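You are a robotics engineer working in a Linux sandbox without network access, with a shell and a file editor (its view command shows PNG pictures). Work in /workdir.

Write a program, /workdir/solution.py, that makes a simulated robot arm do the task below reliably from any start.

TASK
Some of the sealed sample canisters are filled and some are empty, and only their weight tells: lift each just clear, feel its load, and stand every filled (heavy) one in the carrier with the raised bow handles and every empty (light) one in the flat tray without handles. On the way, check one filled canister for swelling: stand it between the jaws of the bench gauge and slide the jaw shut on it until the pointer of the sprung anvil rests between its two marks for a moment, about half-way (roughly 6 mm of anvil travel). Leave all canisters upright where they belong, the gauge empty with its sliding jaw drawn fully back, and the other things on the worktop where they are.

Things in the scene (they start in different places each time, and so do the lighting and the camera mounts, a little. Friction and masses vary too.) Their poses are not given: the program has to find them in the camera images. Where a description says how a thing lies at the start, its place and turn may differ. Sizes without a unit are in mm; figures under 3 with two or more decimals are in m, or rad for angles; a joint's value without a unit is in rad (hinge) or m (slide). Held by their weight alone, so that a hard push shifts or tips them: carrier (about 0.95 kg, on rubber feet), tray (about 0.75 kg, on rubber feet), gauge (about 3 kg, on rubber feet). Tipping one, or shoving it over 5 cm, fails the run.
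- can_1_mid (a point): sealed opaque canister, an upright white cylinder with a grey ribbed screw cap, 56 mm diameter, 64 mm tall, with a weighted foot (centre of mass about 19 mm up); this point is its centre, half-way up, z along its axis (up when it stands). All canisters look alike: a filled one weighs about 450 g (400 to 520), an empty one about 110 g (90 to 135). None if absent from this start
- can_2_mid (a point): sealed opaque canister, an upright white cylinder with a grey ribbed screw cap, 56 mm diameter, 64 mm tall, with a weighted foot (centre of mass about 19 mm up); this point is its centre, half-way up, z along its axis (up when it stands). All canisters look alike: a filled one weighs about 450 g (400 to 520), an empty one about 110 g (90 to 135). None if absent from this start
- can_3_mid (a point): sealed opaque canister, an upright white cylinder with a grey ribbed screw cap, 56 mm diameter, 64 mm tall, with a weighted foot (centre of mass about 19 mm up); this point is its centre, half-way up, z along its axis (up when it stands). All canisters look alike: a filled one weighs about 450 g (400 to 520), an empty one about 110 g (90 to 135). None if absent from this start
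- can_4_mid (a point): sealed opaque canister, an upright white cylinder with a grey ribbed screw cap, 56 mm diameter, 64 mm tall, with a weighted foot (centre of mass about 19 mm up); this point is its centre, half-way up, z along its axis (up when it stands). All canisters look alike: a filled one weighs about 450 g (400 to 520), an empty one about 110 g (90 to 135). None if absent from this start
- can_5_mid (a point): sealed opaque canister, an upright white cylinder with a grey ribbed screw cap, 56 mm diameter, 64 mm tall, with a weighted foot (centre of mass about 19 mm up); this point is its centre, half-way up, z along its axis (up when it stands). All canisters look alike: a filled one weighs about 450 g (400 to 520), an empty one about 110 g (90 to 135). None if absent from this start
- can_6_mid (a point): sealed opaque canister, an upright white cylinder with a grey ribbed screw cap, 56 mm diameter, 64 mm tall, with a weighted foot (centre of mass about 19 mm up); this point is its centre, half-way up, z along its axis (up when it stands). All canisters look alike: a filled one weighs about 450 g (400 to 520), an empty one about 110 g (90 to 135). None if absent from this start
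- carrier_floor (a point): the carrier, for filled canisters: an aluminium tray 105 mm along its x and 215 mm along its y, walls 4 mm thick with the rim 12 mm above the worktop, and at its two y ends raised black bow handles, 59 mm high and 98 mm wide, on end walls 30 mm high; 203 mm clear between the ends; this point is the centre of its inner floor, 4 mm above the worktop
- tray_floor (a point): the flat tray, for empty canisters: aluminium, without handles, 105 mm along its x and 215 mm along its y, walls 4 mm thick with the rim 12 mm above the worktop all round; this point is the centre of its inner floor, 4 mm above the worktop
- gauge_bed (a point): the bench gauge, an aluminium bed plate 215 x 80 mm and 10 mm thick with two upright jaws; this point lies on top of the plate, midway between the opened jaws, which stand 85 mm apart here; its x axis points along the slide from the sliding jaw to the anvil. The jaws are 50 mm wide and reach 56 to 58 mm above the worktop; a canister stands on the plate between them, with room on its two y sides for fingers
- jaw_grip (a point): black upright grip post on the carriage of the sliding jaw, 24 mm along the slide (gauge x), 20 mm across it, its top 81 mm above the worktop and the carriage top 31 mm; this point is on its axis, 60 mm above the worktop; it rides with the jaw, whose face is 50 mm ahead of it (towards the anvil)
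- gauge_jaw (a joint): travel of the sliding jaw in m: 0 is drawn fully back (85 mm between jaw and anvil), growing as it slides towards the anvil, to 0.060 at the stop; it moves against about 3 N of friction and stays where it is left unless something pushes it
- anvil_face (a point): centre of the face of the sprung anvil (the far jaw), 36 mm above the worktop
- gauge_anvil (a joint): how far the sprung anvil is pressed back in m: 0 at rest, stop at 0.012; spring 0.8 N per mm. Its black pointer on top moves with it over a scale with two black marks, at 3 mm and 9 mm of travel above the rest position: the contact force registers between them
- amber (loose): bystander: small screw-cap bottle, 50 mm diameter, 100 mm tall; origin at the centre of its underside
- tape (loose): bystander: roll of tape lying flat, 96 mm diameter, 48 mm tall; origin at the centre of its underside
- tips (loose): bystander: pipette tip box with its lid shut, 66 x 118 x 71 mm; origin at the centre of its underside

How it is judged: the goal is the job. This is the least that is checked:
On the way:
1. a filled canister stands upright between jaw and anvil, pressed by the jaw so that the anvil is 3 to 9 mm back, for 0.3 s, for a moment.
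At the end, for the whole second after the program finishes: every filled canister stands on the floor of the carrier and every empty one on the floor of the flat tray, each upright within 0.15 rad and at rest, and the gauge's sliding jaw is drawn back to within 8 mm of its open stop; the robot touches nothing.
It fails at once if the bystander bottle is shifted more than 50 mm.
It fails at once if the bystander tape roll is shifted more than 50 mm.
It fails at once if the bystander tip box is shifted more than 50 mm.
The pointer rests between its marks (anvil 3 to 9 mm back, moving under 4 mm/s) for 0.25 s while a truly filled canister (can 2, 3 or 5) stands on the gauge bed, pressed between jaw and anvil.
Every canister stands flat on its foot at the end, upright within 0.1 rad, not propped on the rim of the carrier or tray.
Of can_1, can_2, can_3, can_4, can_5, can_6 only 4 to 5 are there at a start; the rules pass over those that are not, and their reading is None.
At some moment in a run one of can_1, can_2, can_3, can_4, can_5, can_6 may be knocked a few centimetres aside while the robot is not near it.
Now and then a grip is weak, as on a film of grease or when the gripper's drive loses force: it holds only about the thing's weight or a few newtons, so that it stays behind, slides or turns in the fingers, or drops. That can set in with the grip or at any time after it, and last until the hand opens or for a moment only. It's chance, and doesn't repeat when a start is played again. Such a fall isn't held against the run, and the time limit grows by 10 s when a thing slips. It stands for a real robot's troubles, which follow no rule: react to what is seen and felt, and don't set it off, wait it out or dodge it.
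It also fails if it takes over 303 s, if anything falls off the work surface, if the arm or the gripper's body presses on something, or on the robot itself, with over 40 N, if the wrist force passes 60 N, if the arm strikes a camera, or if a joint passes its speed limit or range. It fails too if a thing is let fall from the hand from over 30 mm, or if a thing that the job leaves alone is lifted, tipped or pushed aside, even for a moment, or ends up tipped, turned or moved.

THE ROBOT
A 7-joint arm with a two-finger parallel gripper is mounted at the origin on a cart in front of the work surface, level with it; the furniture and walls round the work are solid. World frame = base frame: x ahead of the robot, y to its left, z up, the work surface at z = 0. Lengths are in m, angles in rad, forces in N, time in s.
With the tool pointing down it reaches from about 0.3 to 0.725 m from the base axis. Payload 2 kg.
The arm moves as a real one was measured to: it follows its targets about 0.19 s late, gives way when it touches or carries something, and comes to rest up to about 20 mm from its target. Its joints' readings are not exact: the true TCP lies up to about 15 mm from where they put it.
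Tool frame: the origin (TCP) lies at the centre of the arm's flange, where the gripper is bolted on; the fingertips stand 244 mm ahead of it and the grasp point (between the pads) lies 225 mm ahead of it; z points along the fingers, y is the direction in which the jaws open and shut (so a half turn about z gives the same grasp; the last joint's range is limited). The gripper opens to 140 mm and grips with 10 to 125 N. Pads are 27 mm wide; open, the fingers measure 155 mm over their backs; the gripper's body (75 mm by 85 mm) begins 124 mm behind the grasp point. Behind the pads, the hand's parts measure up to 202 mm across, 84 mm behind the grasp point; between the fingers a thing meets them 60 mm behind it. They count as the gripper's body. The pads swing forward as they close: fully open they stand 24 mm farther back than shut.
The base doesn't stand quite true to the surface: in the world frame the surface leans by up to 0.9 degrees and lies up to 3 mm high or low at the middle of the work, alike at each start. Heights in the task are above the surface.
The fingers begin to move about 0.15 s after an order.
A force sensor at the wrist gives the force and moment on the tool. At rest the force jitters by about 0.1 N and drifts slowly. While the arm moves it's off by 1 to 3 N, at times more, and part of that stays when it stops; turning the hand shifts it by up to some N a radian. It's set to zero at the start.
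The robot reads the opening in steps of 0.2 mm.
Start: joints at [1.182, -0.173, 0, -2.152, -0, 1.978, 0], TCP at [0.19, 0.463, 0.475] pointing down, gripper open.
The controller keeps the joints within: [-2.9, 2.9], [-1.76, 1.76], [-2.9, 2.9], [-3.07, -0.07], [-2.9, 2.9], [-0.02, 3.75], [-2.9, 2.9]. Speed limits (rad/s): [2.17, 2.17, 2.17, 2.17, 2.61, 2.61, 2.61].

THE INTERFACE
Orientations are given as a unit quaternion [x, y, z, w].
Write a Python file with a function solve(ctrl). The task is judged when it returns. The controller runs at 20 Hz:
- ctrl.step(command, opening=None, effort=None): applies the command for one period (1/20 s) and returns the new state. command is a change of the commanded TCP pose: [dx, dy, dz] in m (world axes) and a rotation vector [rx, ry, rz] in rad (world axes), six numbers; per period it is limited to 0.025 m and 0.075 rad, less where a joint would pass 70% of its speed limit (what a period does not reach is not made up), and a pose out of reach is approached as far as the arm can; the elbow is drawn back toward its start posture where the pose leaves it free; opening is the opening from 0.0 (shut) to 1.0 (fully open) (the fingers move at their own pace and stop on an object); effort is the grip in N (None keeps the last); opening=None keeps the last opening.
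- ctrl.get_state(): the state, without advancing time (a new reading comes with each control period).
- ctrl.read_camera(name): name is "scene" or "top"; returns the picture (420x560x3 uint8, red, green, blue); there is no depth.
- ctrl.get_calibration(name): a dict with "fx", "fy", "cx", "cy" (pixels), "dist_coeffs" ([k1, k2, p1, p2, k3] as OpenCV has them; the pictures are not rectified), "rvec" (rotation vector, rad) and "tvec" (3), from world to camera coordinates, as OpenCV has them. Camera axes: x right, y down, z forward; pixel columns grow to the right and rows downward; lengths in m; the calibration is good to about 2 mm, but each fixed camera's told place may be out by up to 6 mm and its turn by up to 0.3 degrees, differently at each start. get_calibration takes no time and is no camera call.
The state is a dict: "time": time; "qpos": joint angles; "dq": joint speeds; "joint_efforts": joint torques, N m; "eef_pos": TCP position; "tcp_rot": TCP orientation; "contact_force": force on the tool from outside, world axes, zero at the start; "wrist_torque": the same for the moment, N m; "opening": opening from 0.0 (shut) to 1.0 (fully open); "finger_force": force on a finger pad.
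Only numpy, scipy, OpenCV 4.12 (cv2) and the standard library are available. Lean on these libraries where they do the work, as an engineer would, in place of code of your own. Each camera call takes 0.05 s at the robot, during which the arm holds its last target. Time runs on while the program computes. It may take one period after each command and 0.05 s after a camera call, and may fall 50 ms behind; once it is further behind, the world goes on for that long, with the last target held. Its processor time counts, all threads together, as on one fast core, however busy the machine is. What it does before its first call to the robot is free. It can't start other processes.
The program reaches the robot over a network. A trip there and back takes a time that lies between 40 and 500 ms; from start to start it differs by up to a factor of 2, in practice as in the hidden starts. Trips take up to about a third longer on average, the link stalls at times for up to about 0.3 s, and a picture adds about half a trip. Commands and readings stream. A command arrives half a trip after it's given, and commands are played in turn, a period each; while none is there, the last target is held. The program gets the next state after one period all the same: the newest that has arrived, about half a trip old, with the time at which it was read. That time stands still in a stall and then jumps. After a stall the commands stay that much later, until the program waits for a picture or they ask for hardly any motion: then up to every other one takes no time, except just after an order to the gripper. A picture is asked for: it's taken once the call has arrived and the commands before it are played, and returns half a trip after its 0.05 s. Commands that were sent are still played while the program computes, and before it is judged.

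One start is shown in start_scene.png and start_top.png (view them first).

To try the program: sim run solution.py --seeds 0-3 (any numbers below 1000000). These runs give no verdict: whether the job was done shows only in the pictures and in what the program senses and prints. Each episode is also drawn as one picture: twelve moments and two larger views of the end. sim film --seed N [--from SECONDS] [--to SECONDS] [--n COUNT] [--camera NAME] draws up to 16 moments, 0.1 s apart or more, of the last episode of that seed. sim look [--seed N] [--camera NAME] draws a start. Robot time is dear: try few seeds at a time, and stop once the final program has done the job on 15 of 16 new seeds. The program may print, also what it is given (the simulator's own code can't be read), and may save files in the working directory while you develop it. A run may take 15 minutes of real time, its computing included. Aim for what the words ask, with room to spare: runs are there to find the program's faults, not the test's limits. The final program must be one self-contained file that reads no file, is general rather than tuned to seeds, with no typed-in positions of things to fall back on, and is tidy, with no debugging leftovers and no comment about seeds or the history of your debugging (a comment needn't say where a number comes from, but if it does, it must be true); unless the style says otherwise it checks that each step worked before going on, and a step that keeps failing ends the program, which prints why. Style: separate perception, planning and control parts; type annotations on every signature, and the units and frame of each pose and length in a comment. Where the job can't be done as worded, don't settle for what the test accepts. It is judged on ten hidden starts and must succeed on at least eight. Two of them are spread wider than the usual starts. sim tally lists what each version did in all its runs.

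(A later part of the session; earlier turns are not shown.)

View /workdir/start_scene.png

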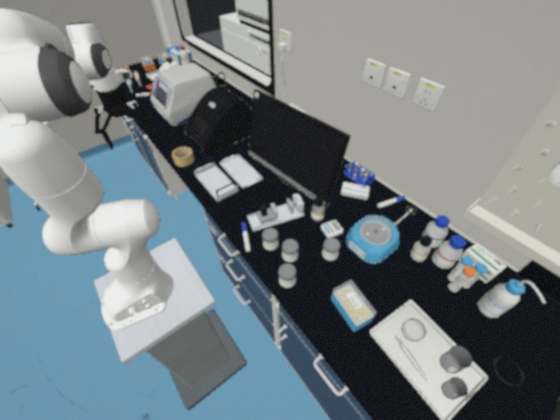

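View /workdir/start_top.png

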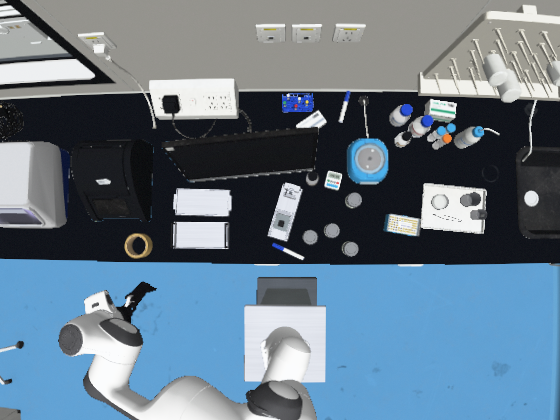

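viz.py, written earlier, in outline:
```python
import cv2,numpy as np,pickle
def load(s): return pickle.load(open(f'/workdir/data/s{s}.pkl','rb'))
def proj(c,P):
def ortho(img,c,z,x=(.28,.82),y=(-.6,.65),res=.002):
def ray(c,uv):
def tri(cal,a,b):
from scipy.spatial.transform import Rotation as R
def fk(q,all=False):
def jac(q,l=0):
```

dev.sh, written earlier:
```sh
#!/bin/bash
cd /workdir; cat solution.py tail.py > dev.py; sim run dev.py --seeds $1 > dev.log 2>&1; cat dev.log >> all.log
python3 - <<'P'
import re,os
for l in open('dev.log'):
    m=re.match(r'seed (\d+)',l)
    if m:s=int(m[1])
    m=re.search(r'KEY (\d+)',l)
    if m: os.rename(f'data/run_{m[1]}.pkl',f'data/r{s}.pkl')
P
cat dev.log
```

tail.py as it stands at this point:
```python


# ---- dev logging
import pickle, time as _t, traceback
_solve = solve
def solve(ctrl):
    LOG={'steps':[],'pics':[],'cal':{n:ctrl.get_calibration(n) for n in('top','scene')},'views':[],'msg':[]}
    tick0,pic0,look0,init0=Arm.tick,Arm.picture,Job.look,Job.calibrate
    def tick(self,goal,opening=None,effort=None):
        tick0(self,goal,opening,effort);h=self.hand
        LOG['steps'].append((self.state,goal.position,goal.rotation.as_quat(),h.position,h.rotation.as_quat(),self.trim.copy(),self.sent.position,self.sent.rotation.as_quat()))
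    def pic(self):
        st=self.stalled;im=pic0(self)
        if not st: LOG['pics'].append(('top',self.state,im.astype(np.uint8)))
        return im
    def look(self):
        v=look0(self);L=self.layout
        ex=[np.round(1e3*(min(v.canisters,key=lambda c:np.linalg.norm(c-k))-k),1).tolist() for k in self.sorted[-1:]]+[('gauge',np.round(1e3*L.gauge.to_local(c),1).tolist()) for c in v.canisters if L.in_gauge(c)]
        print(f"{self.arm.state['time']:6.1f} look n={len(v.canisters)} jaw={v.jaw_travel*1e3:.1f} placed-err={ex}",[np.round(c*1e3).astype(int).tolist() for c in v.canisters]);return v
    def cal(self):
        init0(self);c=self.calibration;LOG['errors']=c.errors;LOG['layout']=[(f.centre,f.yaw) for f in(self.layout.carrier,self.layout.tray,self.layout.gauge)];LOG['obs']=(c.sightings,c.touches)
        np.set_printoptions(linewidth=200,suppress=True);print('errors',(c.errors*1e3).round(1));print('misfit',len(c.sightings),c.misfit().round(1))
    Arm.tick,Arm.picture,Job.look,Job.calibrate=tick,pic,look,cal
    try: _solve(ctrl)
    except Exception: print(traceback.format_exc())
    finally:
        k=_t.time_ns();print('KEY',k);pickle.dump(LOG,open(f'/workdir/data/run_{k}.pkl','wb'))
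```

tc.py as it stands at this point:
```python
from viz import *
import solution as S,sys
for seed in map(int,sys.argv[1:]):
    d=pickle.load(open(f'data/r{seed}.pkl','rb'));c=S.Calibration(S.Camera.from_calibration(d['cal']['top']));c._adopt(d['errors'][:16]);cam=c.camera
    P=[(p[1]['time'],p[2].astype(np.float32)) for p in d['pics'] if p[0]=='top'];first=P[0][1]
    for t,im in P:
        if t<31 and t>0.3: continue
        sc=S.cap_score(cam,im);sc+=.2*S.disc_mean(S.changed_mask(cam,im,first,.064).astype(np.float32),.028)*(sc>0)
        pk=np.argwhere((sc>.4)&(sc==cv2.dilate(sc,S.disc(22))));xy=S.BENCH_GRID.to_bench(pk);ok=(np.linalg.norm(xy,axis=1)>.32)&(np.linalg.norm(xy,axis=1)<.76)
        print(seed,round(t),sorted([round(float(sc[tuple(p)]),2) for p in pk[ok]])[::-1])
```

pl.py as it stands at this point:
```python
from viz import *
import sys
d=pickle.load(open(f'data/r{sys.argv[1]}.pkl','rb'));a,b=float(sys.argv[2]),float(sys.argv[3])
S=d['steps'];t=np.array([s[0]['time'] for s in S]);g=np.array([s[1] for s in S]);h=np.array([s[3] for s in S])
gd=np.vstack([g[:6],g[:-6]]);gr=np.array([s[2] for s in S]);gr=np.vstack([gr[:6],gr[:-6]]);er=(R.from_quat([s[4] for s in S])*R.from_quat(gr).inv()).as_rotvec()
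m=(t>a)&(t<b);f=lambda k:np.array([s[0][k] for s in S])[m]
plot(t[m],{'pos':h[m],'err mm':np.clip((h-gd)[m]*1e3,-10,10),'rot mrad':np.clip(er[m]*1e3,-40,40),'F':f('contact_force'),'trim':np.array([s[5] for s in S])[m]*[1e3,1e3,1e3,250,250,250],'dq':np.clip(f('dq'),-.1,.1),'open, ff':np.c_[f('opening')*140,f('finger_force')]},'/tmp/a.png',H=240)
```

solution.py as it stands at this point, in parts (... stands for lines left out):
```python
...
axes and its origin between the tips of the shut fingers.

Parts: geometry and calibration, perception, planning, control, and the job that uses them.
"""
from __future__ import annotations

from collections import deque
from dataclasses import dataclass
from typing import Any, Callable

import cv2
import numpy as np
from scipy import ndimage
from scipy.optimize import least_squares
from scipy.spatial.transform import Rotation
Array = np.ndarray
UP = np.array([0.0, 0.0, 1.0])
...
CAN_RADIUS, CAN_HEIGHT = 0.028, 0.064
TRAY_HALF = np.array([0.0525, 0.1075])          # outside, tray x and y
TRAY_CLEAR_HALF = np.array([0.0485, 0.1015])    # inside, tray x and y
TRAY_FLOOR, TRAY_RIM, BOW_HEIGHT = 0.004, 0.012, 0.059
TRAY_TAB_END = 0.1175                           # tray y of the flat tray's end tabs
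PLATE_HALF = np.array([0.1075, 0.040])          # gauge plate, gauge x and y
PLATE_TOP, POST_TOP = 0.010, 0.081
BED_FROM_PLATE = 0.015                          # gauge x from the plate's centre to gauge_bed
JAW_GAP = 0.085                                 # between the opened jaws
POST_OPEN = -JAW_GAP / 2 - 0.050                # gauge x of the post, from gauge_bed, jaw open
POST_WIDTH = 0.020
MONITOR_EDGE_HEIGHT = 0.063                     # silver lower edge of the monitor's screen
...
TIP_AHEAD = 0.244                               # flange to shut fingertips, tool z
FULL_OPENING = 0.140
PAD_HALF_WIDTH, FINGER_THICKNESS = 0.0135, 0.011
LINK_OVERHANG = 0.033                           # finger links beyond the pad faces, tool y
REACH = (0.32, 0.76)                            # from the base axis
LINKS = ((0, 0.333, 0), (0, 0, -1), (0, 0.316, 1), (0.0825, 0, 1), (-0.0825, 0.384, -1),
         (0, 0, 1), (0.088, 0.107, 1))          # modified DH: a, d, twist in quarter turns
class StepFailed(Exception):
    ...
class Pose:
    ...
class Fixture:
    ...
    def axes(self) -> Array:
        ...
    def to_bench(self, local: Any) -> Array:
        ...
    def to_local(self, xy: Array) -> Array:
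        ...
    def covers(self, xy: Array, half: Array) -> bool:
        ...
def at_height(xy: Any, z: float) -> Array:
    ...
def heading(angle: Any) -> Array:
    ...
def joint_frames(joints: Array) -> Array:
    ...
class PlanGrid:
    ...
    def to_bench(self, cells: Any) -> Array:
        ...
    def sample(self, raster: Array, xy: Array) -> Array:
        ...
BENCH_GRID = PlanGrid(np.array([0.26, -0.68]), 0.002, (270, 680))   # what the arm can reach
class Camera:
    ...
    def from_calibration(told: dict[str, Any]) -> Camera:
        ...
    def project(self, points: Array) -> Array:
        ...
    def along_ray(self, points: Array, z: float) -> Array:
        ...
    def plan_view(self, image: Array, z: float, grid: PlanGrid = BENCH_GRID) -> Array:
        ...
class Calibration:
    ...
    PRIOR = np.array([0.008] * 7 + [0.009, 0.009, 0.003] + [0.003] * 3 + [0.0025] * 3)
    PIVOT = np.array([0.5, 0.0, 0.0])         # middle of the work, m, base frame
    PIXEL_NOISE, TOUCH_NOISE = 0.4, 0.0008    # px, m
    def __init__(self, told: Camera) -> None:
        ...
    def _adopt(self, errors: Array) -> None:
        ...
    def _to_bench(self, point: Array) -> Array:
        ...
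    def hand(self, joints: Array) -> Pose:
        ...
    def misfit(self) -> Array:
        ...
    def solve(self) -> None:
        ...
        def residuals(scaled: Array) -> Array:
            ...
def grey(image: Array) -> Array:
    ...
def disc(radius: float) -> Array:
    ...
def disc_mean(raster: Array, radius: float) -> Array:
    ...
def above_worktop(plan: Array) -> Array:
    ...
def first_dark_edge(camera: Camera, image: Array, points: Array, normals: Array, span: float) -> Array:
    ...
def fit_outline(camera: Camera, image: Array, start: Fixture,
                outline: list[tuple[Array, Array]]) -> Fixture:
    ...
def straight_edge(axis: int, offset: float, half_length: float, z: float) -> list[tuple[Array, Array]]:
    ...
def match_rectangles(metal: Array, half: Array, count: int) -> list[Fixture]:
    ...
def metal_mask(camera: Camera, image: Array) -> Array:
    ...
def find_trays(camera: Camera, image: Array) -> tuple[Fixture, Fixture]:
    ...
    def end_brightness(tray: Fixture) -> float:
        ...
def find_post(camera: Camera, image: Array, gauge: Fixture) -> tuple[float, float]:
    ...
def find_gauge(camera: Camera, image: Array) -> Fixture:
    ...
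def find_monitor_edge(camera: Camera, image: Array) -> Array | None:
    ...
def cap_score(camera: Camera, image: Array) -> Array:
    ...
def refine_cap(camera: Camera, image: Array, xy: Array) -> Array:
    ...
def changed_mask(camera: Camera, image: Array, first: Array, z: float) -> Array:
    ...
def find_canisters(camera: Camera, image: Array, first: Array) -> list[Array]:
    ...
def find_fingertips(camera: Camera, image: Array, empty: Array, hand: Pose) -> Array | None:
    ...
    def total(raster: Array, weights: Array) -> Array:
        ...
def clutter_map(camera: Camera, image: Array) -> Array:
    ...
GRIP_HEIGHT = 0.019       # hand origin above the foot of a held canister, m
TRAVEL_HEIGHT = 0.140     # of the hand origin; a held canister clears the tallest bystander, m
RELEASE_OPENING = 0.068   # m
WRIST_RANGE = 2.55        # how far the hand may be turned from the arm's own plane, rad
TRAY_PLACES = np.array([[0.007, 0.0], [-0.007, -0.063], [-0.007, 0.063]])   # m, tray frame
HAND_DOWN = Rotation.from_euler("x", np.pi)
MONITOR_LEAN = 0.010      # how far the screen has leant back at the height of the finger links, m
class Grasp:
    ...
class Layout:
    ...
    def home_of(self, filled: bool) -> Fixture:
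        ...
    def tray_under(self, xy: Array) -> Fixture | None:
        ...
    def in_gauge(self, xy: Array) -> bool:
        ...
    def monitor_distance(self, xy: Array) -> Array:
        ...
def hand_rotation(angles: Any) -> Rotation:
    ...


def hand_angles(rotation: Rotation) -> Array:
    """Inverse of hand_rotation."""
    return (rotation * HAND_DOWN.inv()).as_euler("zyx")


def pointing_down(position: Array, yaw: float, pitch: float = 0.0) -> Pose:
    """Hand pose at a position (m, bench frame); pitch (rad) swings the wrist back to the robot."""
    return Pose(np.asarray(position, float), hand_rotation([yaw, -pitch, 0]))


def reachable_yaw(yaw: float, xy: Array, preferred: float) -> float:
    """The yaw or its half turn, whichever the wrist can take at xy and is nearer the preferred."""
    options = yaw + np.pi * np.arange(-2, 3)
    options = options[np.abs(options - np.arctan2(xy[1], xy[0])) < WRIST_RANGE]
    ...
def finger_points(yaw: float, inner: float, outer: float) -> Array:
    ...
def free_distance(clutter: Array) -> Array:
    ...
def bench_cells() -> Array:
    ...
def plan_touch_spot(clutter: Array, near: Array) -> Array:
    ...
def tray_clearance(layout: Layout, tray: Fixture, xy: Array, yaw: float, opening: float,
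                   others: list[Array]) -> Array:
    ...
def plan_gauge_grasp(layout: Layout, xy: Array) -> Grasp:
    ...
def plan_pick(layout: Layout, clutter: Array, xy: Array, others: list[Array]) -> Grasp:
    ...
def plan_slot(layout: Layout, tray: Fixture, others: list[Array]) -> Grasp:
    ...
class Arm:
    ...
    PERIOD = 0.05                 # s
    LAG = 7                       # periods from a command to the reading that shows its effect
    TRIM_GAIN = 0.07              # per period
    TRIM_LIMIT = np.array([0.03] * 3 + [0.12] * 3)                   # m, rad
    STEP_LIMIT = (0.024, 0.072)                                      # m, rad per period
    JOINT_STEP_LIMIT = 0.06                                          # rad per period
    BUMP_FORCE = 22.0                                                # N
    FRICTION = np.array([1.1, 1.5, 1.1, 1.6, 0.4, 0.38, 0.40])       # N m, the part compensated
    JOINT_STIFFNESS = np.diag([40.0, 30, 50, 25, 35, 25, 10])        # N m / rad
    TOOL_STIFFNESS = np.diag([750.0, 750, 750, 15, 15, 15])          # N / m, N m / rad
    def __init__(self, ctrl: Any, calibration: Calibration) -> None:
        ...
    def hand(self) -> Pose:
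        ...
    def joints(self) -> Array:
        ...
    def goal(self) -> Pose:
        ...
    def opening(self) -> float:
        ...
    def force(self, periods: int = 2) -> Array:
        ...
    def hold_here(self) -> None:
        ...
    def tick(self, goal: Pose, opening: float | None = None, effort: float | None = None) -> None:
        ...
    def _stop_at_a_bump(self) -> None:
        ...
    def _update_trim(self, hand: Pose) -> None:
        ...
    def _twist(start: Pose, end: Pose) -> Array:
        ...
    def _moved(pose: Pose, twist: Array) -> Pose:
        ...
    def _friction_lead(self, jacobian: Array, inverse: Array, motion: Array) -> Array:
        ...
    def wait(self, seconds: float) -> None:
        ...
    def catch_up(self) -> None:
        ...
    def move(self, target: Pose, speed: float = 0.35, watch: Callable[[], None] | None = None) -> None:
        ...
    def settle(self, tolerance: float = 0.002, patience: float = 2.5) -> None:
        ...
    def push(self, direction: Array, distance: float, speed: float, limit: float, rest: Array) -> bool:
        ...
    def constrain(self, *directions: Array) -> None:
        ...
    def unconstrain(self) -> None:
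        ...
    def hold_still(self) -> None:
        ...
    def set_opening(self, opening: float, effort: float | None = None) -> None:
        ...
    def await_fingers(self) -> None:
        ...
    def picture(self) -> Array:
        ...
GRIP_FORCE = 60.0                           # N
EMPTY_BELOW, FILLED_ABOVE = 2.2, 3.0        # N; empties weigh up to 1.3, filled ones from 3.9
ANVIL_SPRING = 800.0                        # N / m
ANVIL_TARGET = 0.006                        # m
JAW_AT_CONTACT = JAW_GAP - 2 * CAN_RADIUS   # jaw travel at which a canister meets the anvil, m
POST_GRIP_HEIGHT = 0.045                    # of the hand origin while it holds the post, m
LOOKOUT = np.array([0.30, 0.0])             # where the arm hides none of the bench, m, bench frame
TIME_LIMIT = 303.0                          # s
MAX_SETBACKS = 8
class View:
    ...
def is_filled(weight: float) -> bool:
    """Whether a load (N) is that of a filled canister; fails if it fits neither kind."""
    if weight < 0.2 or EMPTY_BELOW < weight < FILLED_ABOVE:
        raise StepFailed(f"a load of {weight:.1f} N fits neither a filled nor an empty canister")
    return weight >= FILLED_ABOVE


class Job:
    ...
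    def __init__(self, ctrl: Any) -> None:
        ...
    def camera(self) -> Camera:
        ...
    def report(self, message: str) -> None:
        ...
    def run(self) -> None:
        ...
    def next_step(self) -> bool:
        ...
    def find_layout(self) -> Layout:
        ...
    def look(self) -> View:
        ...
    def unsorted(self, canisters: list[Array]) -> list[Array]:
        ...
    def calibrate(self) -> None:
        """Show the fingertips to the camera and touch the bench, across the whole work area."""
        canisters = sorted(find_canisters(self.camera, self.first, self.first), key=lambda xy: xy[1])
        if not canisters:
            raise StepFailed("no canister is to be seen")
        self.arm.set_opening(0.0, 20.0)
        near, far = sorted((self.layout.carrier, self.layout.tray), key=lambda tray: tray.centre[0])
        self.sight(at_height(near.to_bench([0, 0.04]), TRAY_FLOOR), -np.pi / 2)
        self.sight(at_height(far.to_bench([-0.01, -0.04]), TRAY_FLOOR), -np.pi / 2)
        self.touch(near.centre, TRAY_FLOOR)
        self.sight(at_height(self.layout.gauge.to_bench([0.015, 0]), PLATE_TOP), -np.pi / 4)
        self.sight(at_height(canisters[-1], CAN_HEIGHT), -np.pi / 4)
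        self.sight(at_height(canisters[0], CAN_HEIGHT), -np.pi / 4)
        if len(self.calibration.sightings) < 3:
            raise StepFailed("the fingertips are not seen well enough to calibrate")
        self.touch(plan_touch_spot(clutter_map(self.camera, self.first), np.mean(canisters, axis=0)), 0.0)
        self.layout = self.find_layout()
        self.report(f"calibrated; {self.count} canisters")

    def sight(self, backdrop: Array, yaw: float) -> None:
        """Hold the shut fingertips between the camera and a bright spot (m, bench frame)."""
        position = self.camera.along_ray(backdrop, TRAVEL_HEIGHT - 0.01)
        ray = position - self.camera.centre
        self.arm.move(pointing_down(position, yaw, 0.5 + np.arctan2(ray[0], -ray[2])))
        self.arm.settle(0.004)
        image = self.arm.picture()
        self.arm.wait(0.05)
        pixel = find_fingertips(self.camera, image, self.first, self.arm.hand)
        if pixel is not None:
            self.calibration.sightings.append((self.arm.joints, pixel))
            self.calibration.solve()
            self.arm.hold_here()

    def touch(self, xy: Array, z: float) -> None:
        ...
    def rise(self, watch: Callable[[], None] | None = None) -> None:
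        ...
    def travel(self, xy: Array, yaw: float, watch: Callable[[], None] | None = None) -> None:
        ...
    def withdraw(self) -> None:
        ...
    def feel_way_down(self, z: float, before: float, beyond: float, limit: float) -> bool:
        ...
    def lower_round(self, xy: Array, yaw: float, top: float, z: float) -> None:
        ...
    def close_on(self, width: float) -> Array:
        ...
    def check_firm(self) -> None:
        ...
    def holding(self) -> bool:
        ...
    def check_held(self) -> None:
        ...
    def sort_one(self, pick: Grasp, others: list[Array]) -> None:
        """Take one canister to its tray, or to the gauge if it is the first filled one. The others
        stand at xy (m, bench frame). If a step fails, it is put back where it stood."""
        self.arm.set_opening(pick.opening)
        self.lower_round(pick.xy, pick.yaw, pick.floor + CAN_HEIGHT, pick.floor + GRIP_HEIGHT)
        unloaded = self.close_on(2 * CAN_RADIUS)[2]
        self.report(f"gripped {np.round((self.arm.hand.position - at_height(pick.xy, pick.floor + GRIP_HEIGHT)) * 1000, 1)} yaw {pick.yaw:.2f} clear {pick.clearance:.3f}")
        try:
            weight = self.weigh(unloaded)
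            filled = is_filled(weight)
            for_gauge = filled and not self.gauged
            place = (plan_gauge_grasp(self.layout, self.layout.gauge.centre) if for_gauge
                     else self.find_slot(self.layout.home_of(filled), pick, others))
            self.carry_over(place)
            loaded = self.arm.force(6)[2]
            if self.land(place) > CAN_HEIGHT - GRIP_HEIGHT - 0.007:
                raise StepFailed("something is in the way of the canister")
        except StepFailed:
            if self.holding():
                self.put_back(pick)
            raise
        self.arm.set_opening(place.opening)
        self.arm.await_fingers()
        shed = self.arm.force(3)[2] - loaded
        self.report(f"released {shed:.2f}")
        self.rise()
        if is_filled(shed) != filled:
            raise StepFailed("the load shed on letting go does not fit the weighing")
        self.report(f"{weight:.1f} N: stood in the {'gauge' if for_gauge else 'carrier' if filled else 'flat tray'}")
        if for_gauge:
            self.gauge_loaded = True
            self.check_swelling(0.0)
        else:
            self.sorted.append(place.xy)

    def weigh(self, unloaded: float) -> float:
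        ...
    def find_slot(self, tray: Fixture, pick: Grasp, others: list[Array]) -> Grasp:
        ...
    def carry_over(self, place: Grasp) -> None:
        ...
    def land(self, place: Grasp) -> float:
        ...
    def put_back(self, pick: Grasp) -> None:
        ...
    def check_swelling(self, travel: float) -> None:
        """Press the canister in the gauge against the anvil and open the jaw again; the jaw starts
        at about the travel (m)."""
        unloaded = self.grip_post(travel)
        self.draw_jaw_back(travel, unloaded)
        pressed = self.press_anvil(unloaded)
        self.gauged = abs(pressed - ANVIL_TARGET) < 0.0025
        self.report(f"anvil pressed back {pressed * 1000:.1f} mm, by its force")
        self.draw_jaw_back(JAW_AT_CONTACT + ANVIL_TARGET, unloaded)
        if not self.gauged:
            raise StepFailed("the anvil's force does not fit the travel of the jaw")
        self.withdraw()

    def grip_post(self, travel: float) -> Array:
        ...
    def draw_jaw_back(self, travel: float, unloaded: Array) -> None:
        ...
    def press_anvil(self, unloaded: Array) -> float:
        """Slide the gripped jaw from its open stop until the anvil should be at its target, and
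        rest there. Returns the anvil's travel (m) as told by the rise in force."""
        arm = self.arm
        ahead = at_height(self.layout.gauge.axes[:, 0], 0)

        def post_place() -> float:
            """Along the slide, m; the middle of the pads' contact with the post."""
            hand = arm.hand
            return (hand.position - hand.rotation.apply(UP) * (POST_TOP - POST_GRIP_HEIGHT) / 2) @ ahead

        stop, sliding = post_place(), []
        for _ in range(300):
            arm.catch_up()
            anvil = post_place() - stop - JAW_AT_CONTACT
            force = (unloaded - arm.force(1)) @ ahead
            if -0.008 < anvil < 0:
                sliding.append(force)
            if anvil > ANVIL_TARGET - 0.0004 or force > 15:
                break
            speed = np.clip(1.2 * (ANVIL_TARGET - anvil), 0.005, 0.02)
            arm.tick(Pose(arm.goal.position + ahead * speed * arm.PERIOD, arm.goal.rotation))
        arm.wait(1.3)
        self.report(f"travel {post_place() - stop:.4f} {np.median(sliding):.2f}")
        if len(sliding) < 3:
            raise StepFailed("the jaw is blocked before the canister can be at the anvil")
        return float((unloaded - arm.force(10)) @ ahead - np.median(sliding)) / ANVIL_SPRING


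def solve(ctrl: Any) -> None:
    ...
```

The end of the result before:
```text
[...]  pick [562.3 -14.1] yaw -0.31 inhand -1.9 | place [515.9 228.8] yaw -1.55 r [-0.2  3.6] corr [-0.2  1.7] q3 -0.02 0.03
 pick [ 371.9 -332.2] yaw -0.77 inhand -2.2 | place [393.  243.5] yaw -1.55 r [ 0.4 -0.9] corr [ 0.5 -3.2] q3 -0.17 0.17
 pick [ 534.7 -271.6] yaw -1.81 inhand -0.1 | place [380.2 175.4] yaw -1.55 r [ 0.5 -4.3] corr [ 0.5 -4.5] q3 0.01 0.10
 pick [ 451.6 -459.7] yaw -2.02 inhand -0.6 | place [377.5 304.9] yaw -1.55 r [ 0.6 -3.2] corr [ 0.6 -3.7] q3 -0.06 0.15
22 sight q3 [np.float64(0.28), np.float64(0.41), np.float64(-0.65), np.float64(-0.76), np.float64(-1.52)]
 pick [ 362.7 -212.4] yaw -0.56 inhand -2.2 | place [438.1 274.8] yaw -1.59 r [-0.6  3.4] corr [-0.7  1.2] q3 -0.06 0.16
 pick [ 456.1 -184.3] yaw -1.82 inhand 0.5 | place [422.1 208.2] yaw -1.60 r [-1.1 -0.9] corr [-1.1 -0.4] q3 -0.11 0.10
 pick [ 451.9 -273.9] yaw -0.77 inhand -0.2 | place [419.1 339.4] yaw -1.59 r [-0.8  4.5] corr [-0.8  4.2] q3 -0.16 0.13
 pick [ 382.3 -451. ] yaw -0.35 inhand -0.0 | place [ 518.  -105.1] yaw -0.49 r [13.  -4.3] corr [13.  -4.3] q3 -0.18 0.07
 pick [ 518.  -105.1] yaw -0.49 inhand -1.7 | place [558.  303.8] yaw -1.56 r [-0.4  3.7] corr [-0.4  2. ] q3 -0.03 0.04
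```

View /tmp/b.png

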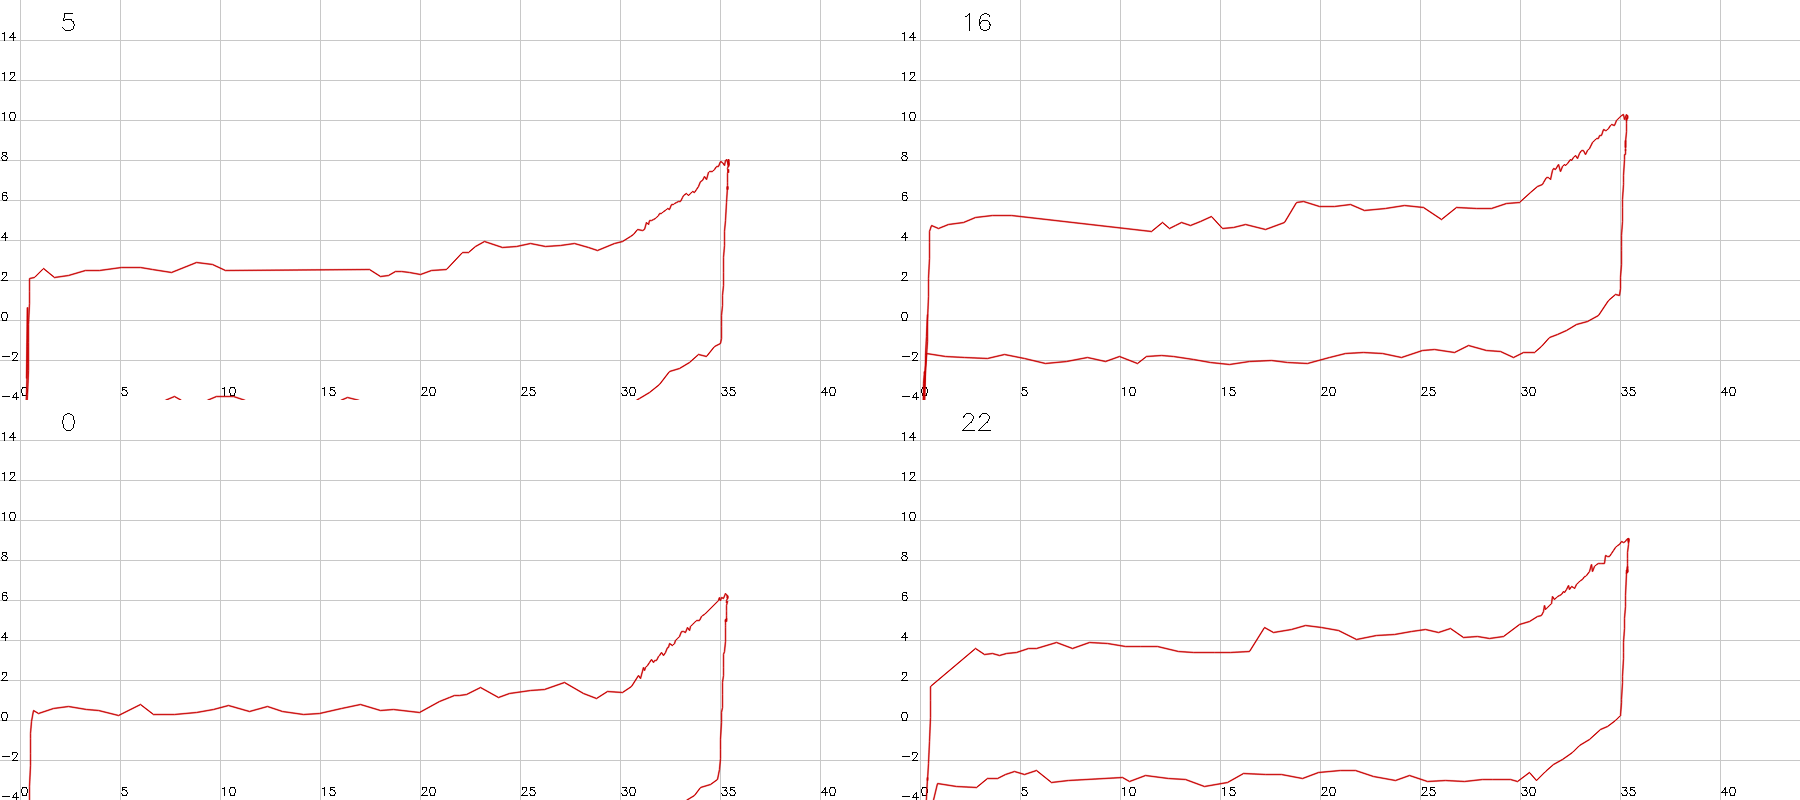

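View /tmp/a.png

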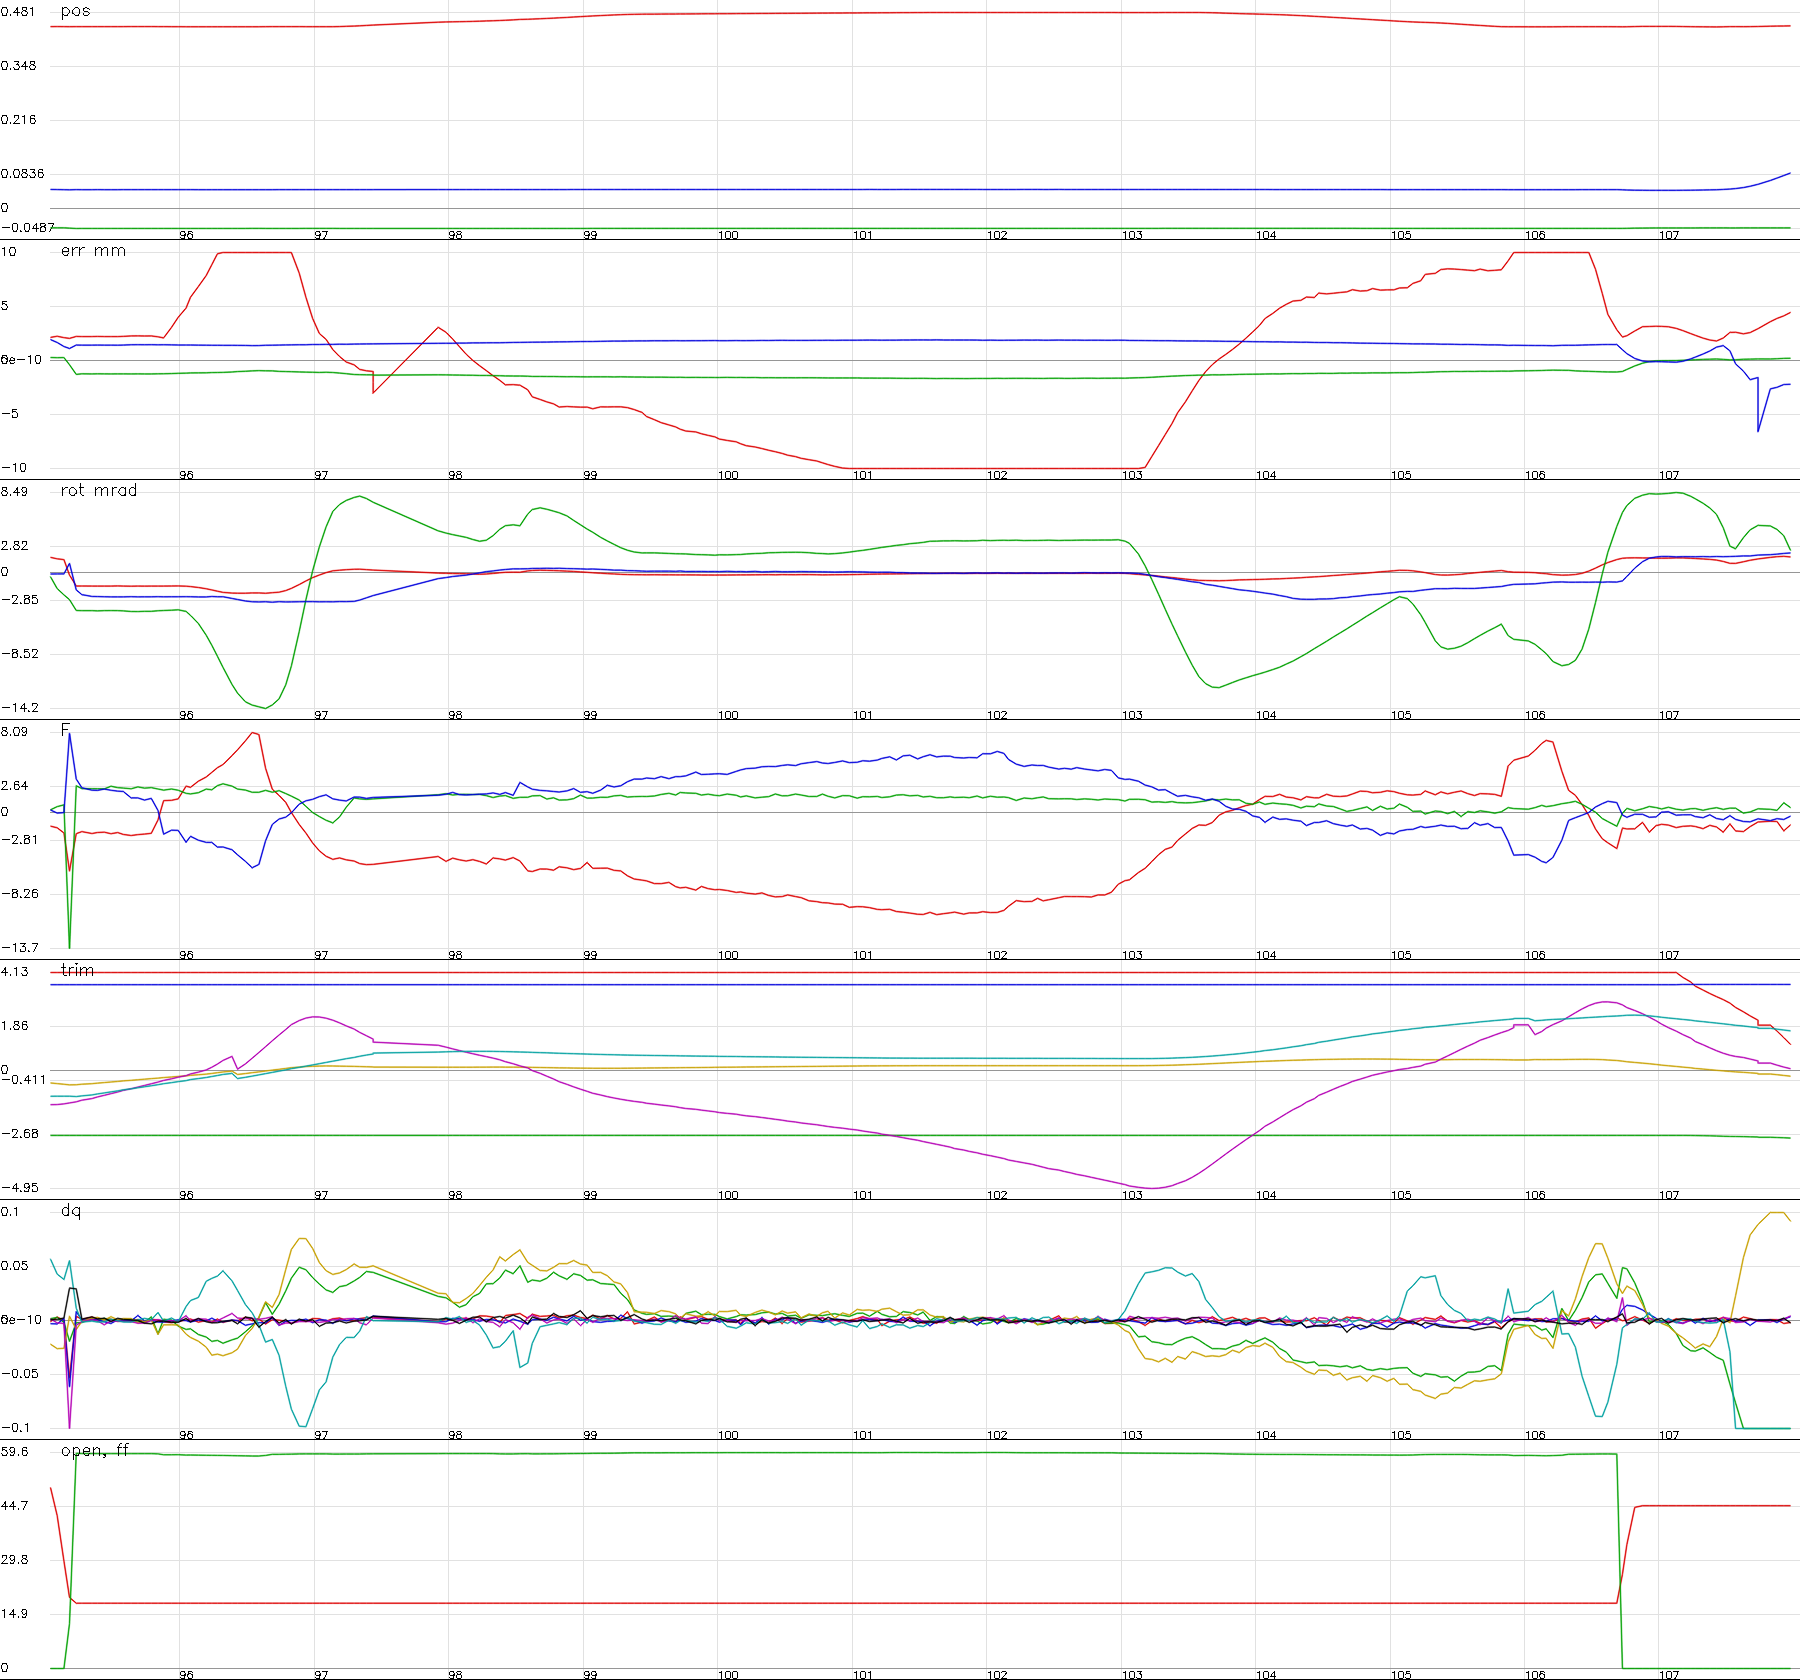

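```bash
cd /workdir; python3 - <<'E'
s=open('solution.py').read()
def rep(a,b):
    global s
    assert s.count(a)==1,(s.count(a),a)
    s=s.replace(a,b)
rep('''def pointing_down(position: Array, yaw: float, pitch: float = 0.0) -> Pose:
    """Hand pose at a position (m, bench frame); pitch (rad) swings the wrist back to the robot."""
    return Pose(np.asarray(position, float), hand_rotation([yaw, -pitch, 0]))
''','''def pointing_down(position: Array, yaw: float) -> Pose:
    """Hand pose at a position (m, bench frame) with a yaw (rad)."""
    return Pose(position, hand_rotation([yaw, 0, 0]))


def plan_sighting(camera: Camera, backdrop: Array, side: int) -> Pose:
    """Hand pose with the fingertips between the camera and a spot (m, bench frame), and the wrist
    leaning out of the line of sight, to the left (side 1) or the right (-1)."""
    position = camera.along_ray(backdrop, TRAVEL_HEIGHT - 0.01)
    ray = position - camera.centre
    return Pose(position, hand_rotation([-np.pi / 2, 0, np.arctan2(ray[1], -ray[2]) - 0.6 * side]))
''')
rep('''        self.sight(at_height(near.to_bench([0, 0.04]), TRAY_FLOOR), -np.pi / 2)
        self.sight(at_height(far.to_bench([-0.01, -0.04]), TRAY_FLOOR), -np.pi / 2)
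        self.touch(near.centre, TRAY_FLOOR)
        self.sight(at_height(self.layout.gauge.to_bench([0.015, 0]), PLATE_TOP), -np.pi / 4)
        self.sight(at_height(canisters[-1], CAN_HEIGHT), -np.pi / 4)
        self.sight(at_height(canisters[0], CAN_HEIGHT), -np.pi / 4)
''','''        self.sight(at_height(near.to_bench([0, 0.03]), TRAY_FLOOR), 1)
        self.sight(at_height(far.to_bench([-0.015, -0.04]), TRAY_FLOOR), 1)
        self.touch(near.centre, TRAY_FLOOR)
        self.sight(at_height(self.layout.gauge.to_bench([0.015, 0]), PLATE_TOP), 1)
        self.sight(at_height(canisters[-1], CAN_HEIGHT), -1)
        self.sight(at_height(canisters[0], CAN_HEIGHT), -1)
''')
rep('''    def sight(self, backdrop: Array, yaw: float) -> None:
        """Hold the shut fingertips between the camera and a bright spot (m, bench frame)."""
        position = self.camera.along_ray(backdrop, TRAVEL_HEIGHT - 0.01)
        ray = position - self.camera.centre
        self.arm.move(pointing_down(position, yaw, 0.5 + np.arctan2(ray[0], -ray[2])))
''','''    def sight(self, backdrop: Array, side: int) -> None:
        """Show the shut fingertips to the camera against a bright spot (m, bench frame)."""
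        self.arm.move(plan_sighting(self.camera, backdrop, side))
''')
rep("if weight < 0.2 or EMPTY_BELOW","if EMPTY_BELOW")
rep('''        self.report(f"gripped''','''        off_centre = (pick.xy - self.arm.hand.position[:2]) @ heading(pick.yaw)   # m, hand x
        self.report(f"gripped''')
rep('''            self.carry_over(place)
            loaded = self.arm.force(6)[2]
            if self.land(place) >''','''            aim = replace(place, xy=place.xy - off_centre * heading(place.yaw))
            self.carry_over(aim)
            loaded = self.arm.force(6)[2]
            if self.land(aim) >''')
rep("import dataclass","import dataclass, replace")
rep('''        arm.wait(1.3)
        self.report(f"travel {post_place() - stop:.4f} {np.median(sliding):.2f}")
        if len(sliding) < 3:
            raise StepFailed("the jaw is blocked before the canister can be at the anvil")
        return float((unloaded - arm.force(10)) @ ahead - np.median(sliding)) / ANVIL_SPRING
''','''        arm.wait(0.25)
        force, arrived = (unloaded - arm.force(6)) @ ahead, post_place()
        arm.wait(1.0)
        self.report(f"travel {post_place() - stop:.4f} {np.median(sliding):.2f}")
        if len(sliding) < 3:
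            raise StepFailed("the jaw is blocked before the canister can be at the anvil")
        if abs(post_place() - arrived) > 0.002:
            raise StepFailed("the jaw does not rest against the canister")
        return float(force - np.median(sliding)) / ANVIL_SPRING
''')
rep("abs(pressed - ANVIL_TARGET) < 0.0025","abs(pressed - ANVIL_TARGET) < 0.0022")
open('solution.py','w').write(s)
t=open('tail.py').read()
t=t.replace("print('errors'","print('q3',[round(float(q[2]),2) for q,_ in c.sightings])\n        print('errors'") if False else t.replace("print('misfit',","print('q3',np.round([q[2] for q,_ in c.sightings],2),'misfit',")
t=t.replace("    try: _solve(ctrl)","    import os\n    if os.path.exists('/workdir/CALONLY'): Job.next_step=lambda self:True\n    try: _solve(ctrl)")
open('tail.py','w').write(t)
E
touch CALONLY; ./dev.sh 2,3,22,18; rm CALONLY
cat > vs.py <<'E'
from viz import *
import sys
rows=[]
for seed in map(int,sys.argv[1:]):
    d=pickle.load(open(f'data/r{seed}.pkl','rb'));L=[]
    for _,s,im in d['pics'][2:7]:
        uv=proj(d['cal']['top'],(s['eef_pos']+R.from_quat(s['tcp_rot']).apply([0,0,.244]))[None])[0];c=uv.round().astype(int)
        v=cv2.resize(im[c[1]-30:c[1]+30,c[0]-30:c[0]+30],None,fx=6,fy=6,interpolation=cv2.INTER_LINEAR)
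        for q,px in d['obs'][0]:
            if np.linalg.norm(px-uv)<9: cv2.circle(v,tuple(np.int32((px-c+30.5)*6)),2,(255,0,0),-1)
        L.append(v)
    rows.append(np.hstack(L));q=np.array([s[0]['qpos'] for s in d['steps']]);print(q.min(0).round(2),q.max(0).round(2))
cv2.imwrite('/tmp/a.png',np.vstack(rows)[...,::-1])
E
python3 vs.py 2 3 22 18
```

View /tmp/a.png

```text
seed 2: ran (32.07 s, 1.11 s of it while the program computed)
  peaks (forces smoothed over 0.04 s; joint_speed as a share of its limit): {'wrist_N': 8.11, 'joint_speed': 0.53}
  printed:
      30.3 s  calibrated; 5 canisters
    errors [ 3.8 11.1  3.9 -3.7 14.2  0.6  0.  -2.3 -0.5 -2.5 -0.9 -0.6  0.4 -0.7  0.8 -0.2]
    q3 [-0.15 -0.19 -0.12 -0.35 -0.12] misfit 5 [ 0.3  0.4  0.  -0.1 -0.2 -0.9 -0.3  0.6  0.3  0.1  0.2  0.1]
      30.3 s  done
    KEY 1799227117245175001
seed 3: ran (31.68 s, 1.14 s of it while the program computed)
  peaks (forces smoothed over 0.04 s; joint_speed as a share of its limit): {'wrist_N': 6.46, 'joint_speed': 0.57}
  printed:
      29.9 s  calibrated; 4 canisters
    errors [ 3.2 11.5  5.3 -3.8 15.   1.1  0.  -2.8 -0.8 -2.2  0.8  2.8  0.3  2.1 -0.7 -1.1]
    q3 [-0.16 -0.18 -0.16 -0.44 -0.26] misfit 5 [ 0.4  0.1  0.  -0.3 -0.4 -0.7 -1.   0.3  0.5  0.5  0.1  0.1]
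      29.9 s  done
    KEY 1799227113960921272
seed 22: ran (31.59 s, 1.11 s of it while the program computed)
  peaks (forces smoothed over 0.04 s; joint_speed as a share of its limit): {'wrist_N': 6.77, 'joint_speed': 0.52}
  printed:
      29.7 s  calibrated; 4 canisters
    errors [ 2.2  6.8  3.  -7.  16.8 -0.9 -0.  -5.7 -1.4 -2.3  1.6  1.5 -0.4  1.4 -1.5 -0.7]
    q3 [-0.15 -0.17 -0.14 -0.32 -0.24] misfit 5 [ 0.5  0.4 -0.2 -0.4 -0.1 -0.9 -0.2  0.1 -0.2  0.6  0.2 -0. ]
      29.7 s  done
    KEY 1799227112371868096
seed 18: ran (30.94 s, 1.09 s of it while the program computed)
  peaks (forces smoothed over 0.04 s; joint_speed as a share of its limit): {'wrist_N': 7.94, 'joint_speed': 0.57}
  printed:
      29.2 s  calibrated; 5 canisters
    errors [ 12.2  11.3   7.5  -6.4  -4.5 -14.9  -0.   -3.9  -0.5   0.3  -0.8  -3.5   1.3  -3.    0.2  -0.1]
    q3 [-0.1  -0.15 -0.11 -0.12 -0.13] misfit 5 [  0.5   1.   -0.5   1.1  -0.2  -1.3  16.2 -17.   -2.3   2.4   0.1  -0.1]
      29.2 s  done
    KEY 1799227115760258349
seed 2 drawn, picture: /workdir/pics/film_40_2.png
seed 3 drawn, picture: /workdir/pics/film_40_3.png
seed 18 drawn, picture: /workdir/pics/film_40_18.png
seed 22 drawn, picture: /workdir/pics/film_40_22.png
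4 run
[-0.69 -0.17 -0.49 -2.39 -0.59  1.65 -0.  ] [ 1.18  0.7   0.   -1.16  0.47  2.54  2.39]
[-0.68 -0.18 -0.65 -2.39 -0.5   1.85 -0.  ] [ 1.18  0.41  0.01 -1.68  0.46  2.51  2.47]
[-0.75 -0.17 -0.44 -2.46 -0.75  1.82 -0.  ] [ 1.18  0.37  0.   -1.69  0.43  2.59  2.42]
[-0.85 -0.2  -0.28 -2.5  -0.74  1.74 -0.  ] [ 1.18  0.52  0.13 -1.48  0.42  2.58  2.43]
Traceback (most recent call last):
  File "/workdir/vs.py", line 13, in <module>
    cv2.imwrite('/tmp/a.png',np.vstack(rows)[...,::-1])
                             ~~~~~~~~~^^^^^^
ValueError: all the input array dimensions except for the concatenation axis must match exactly, but along dimension 1, the array at index 0 has size 1800 and the array at index 2 has size 1440
```

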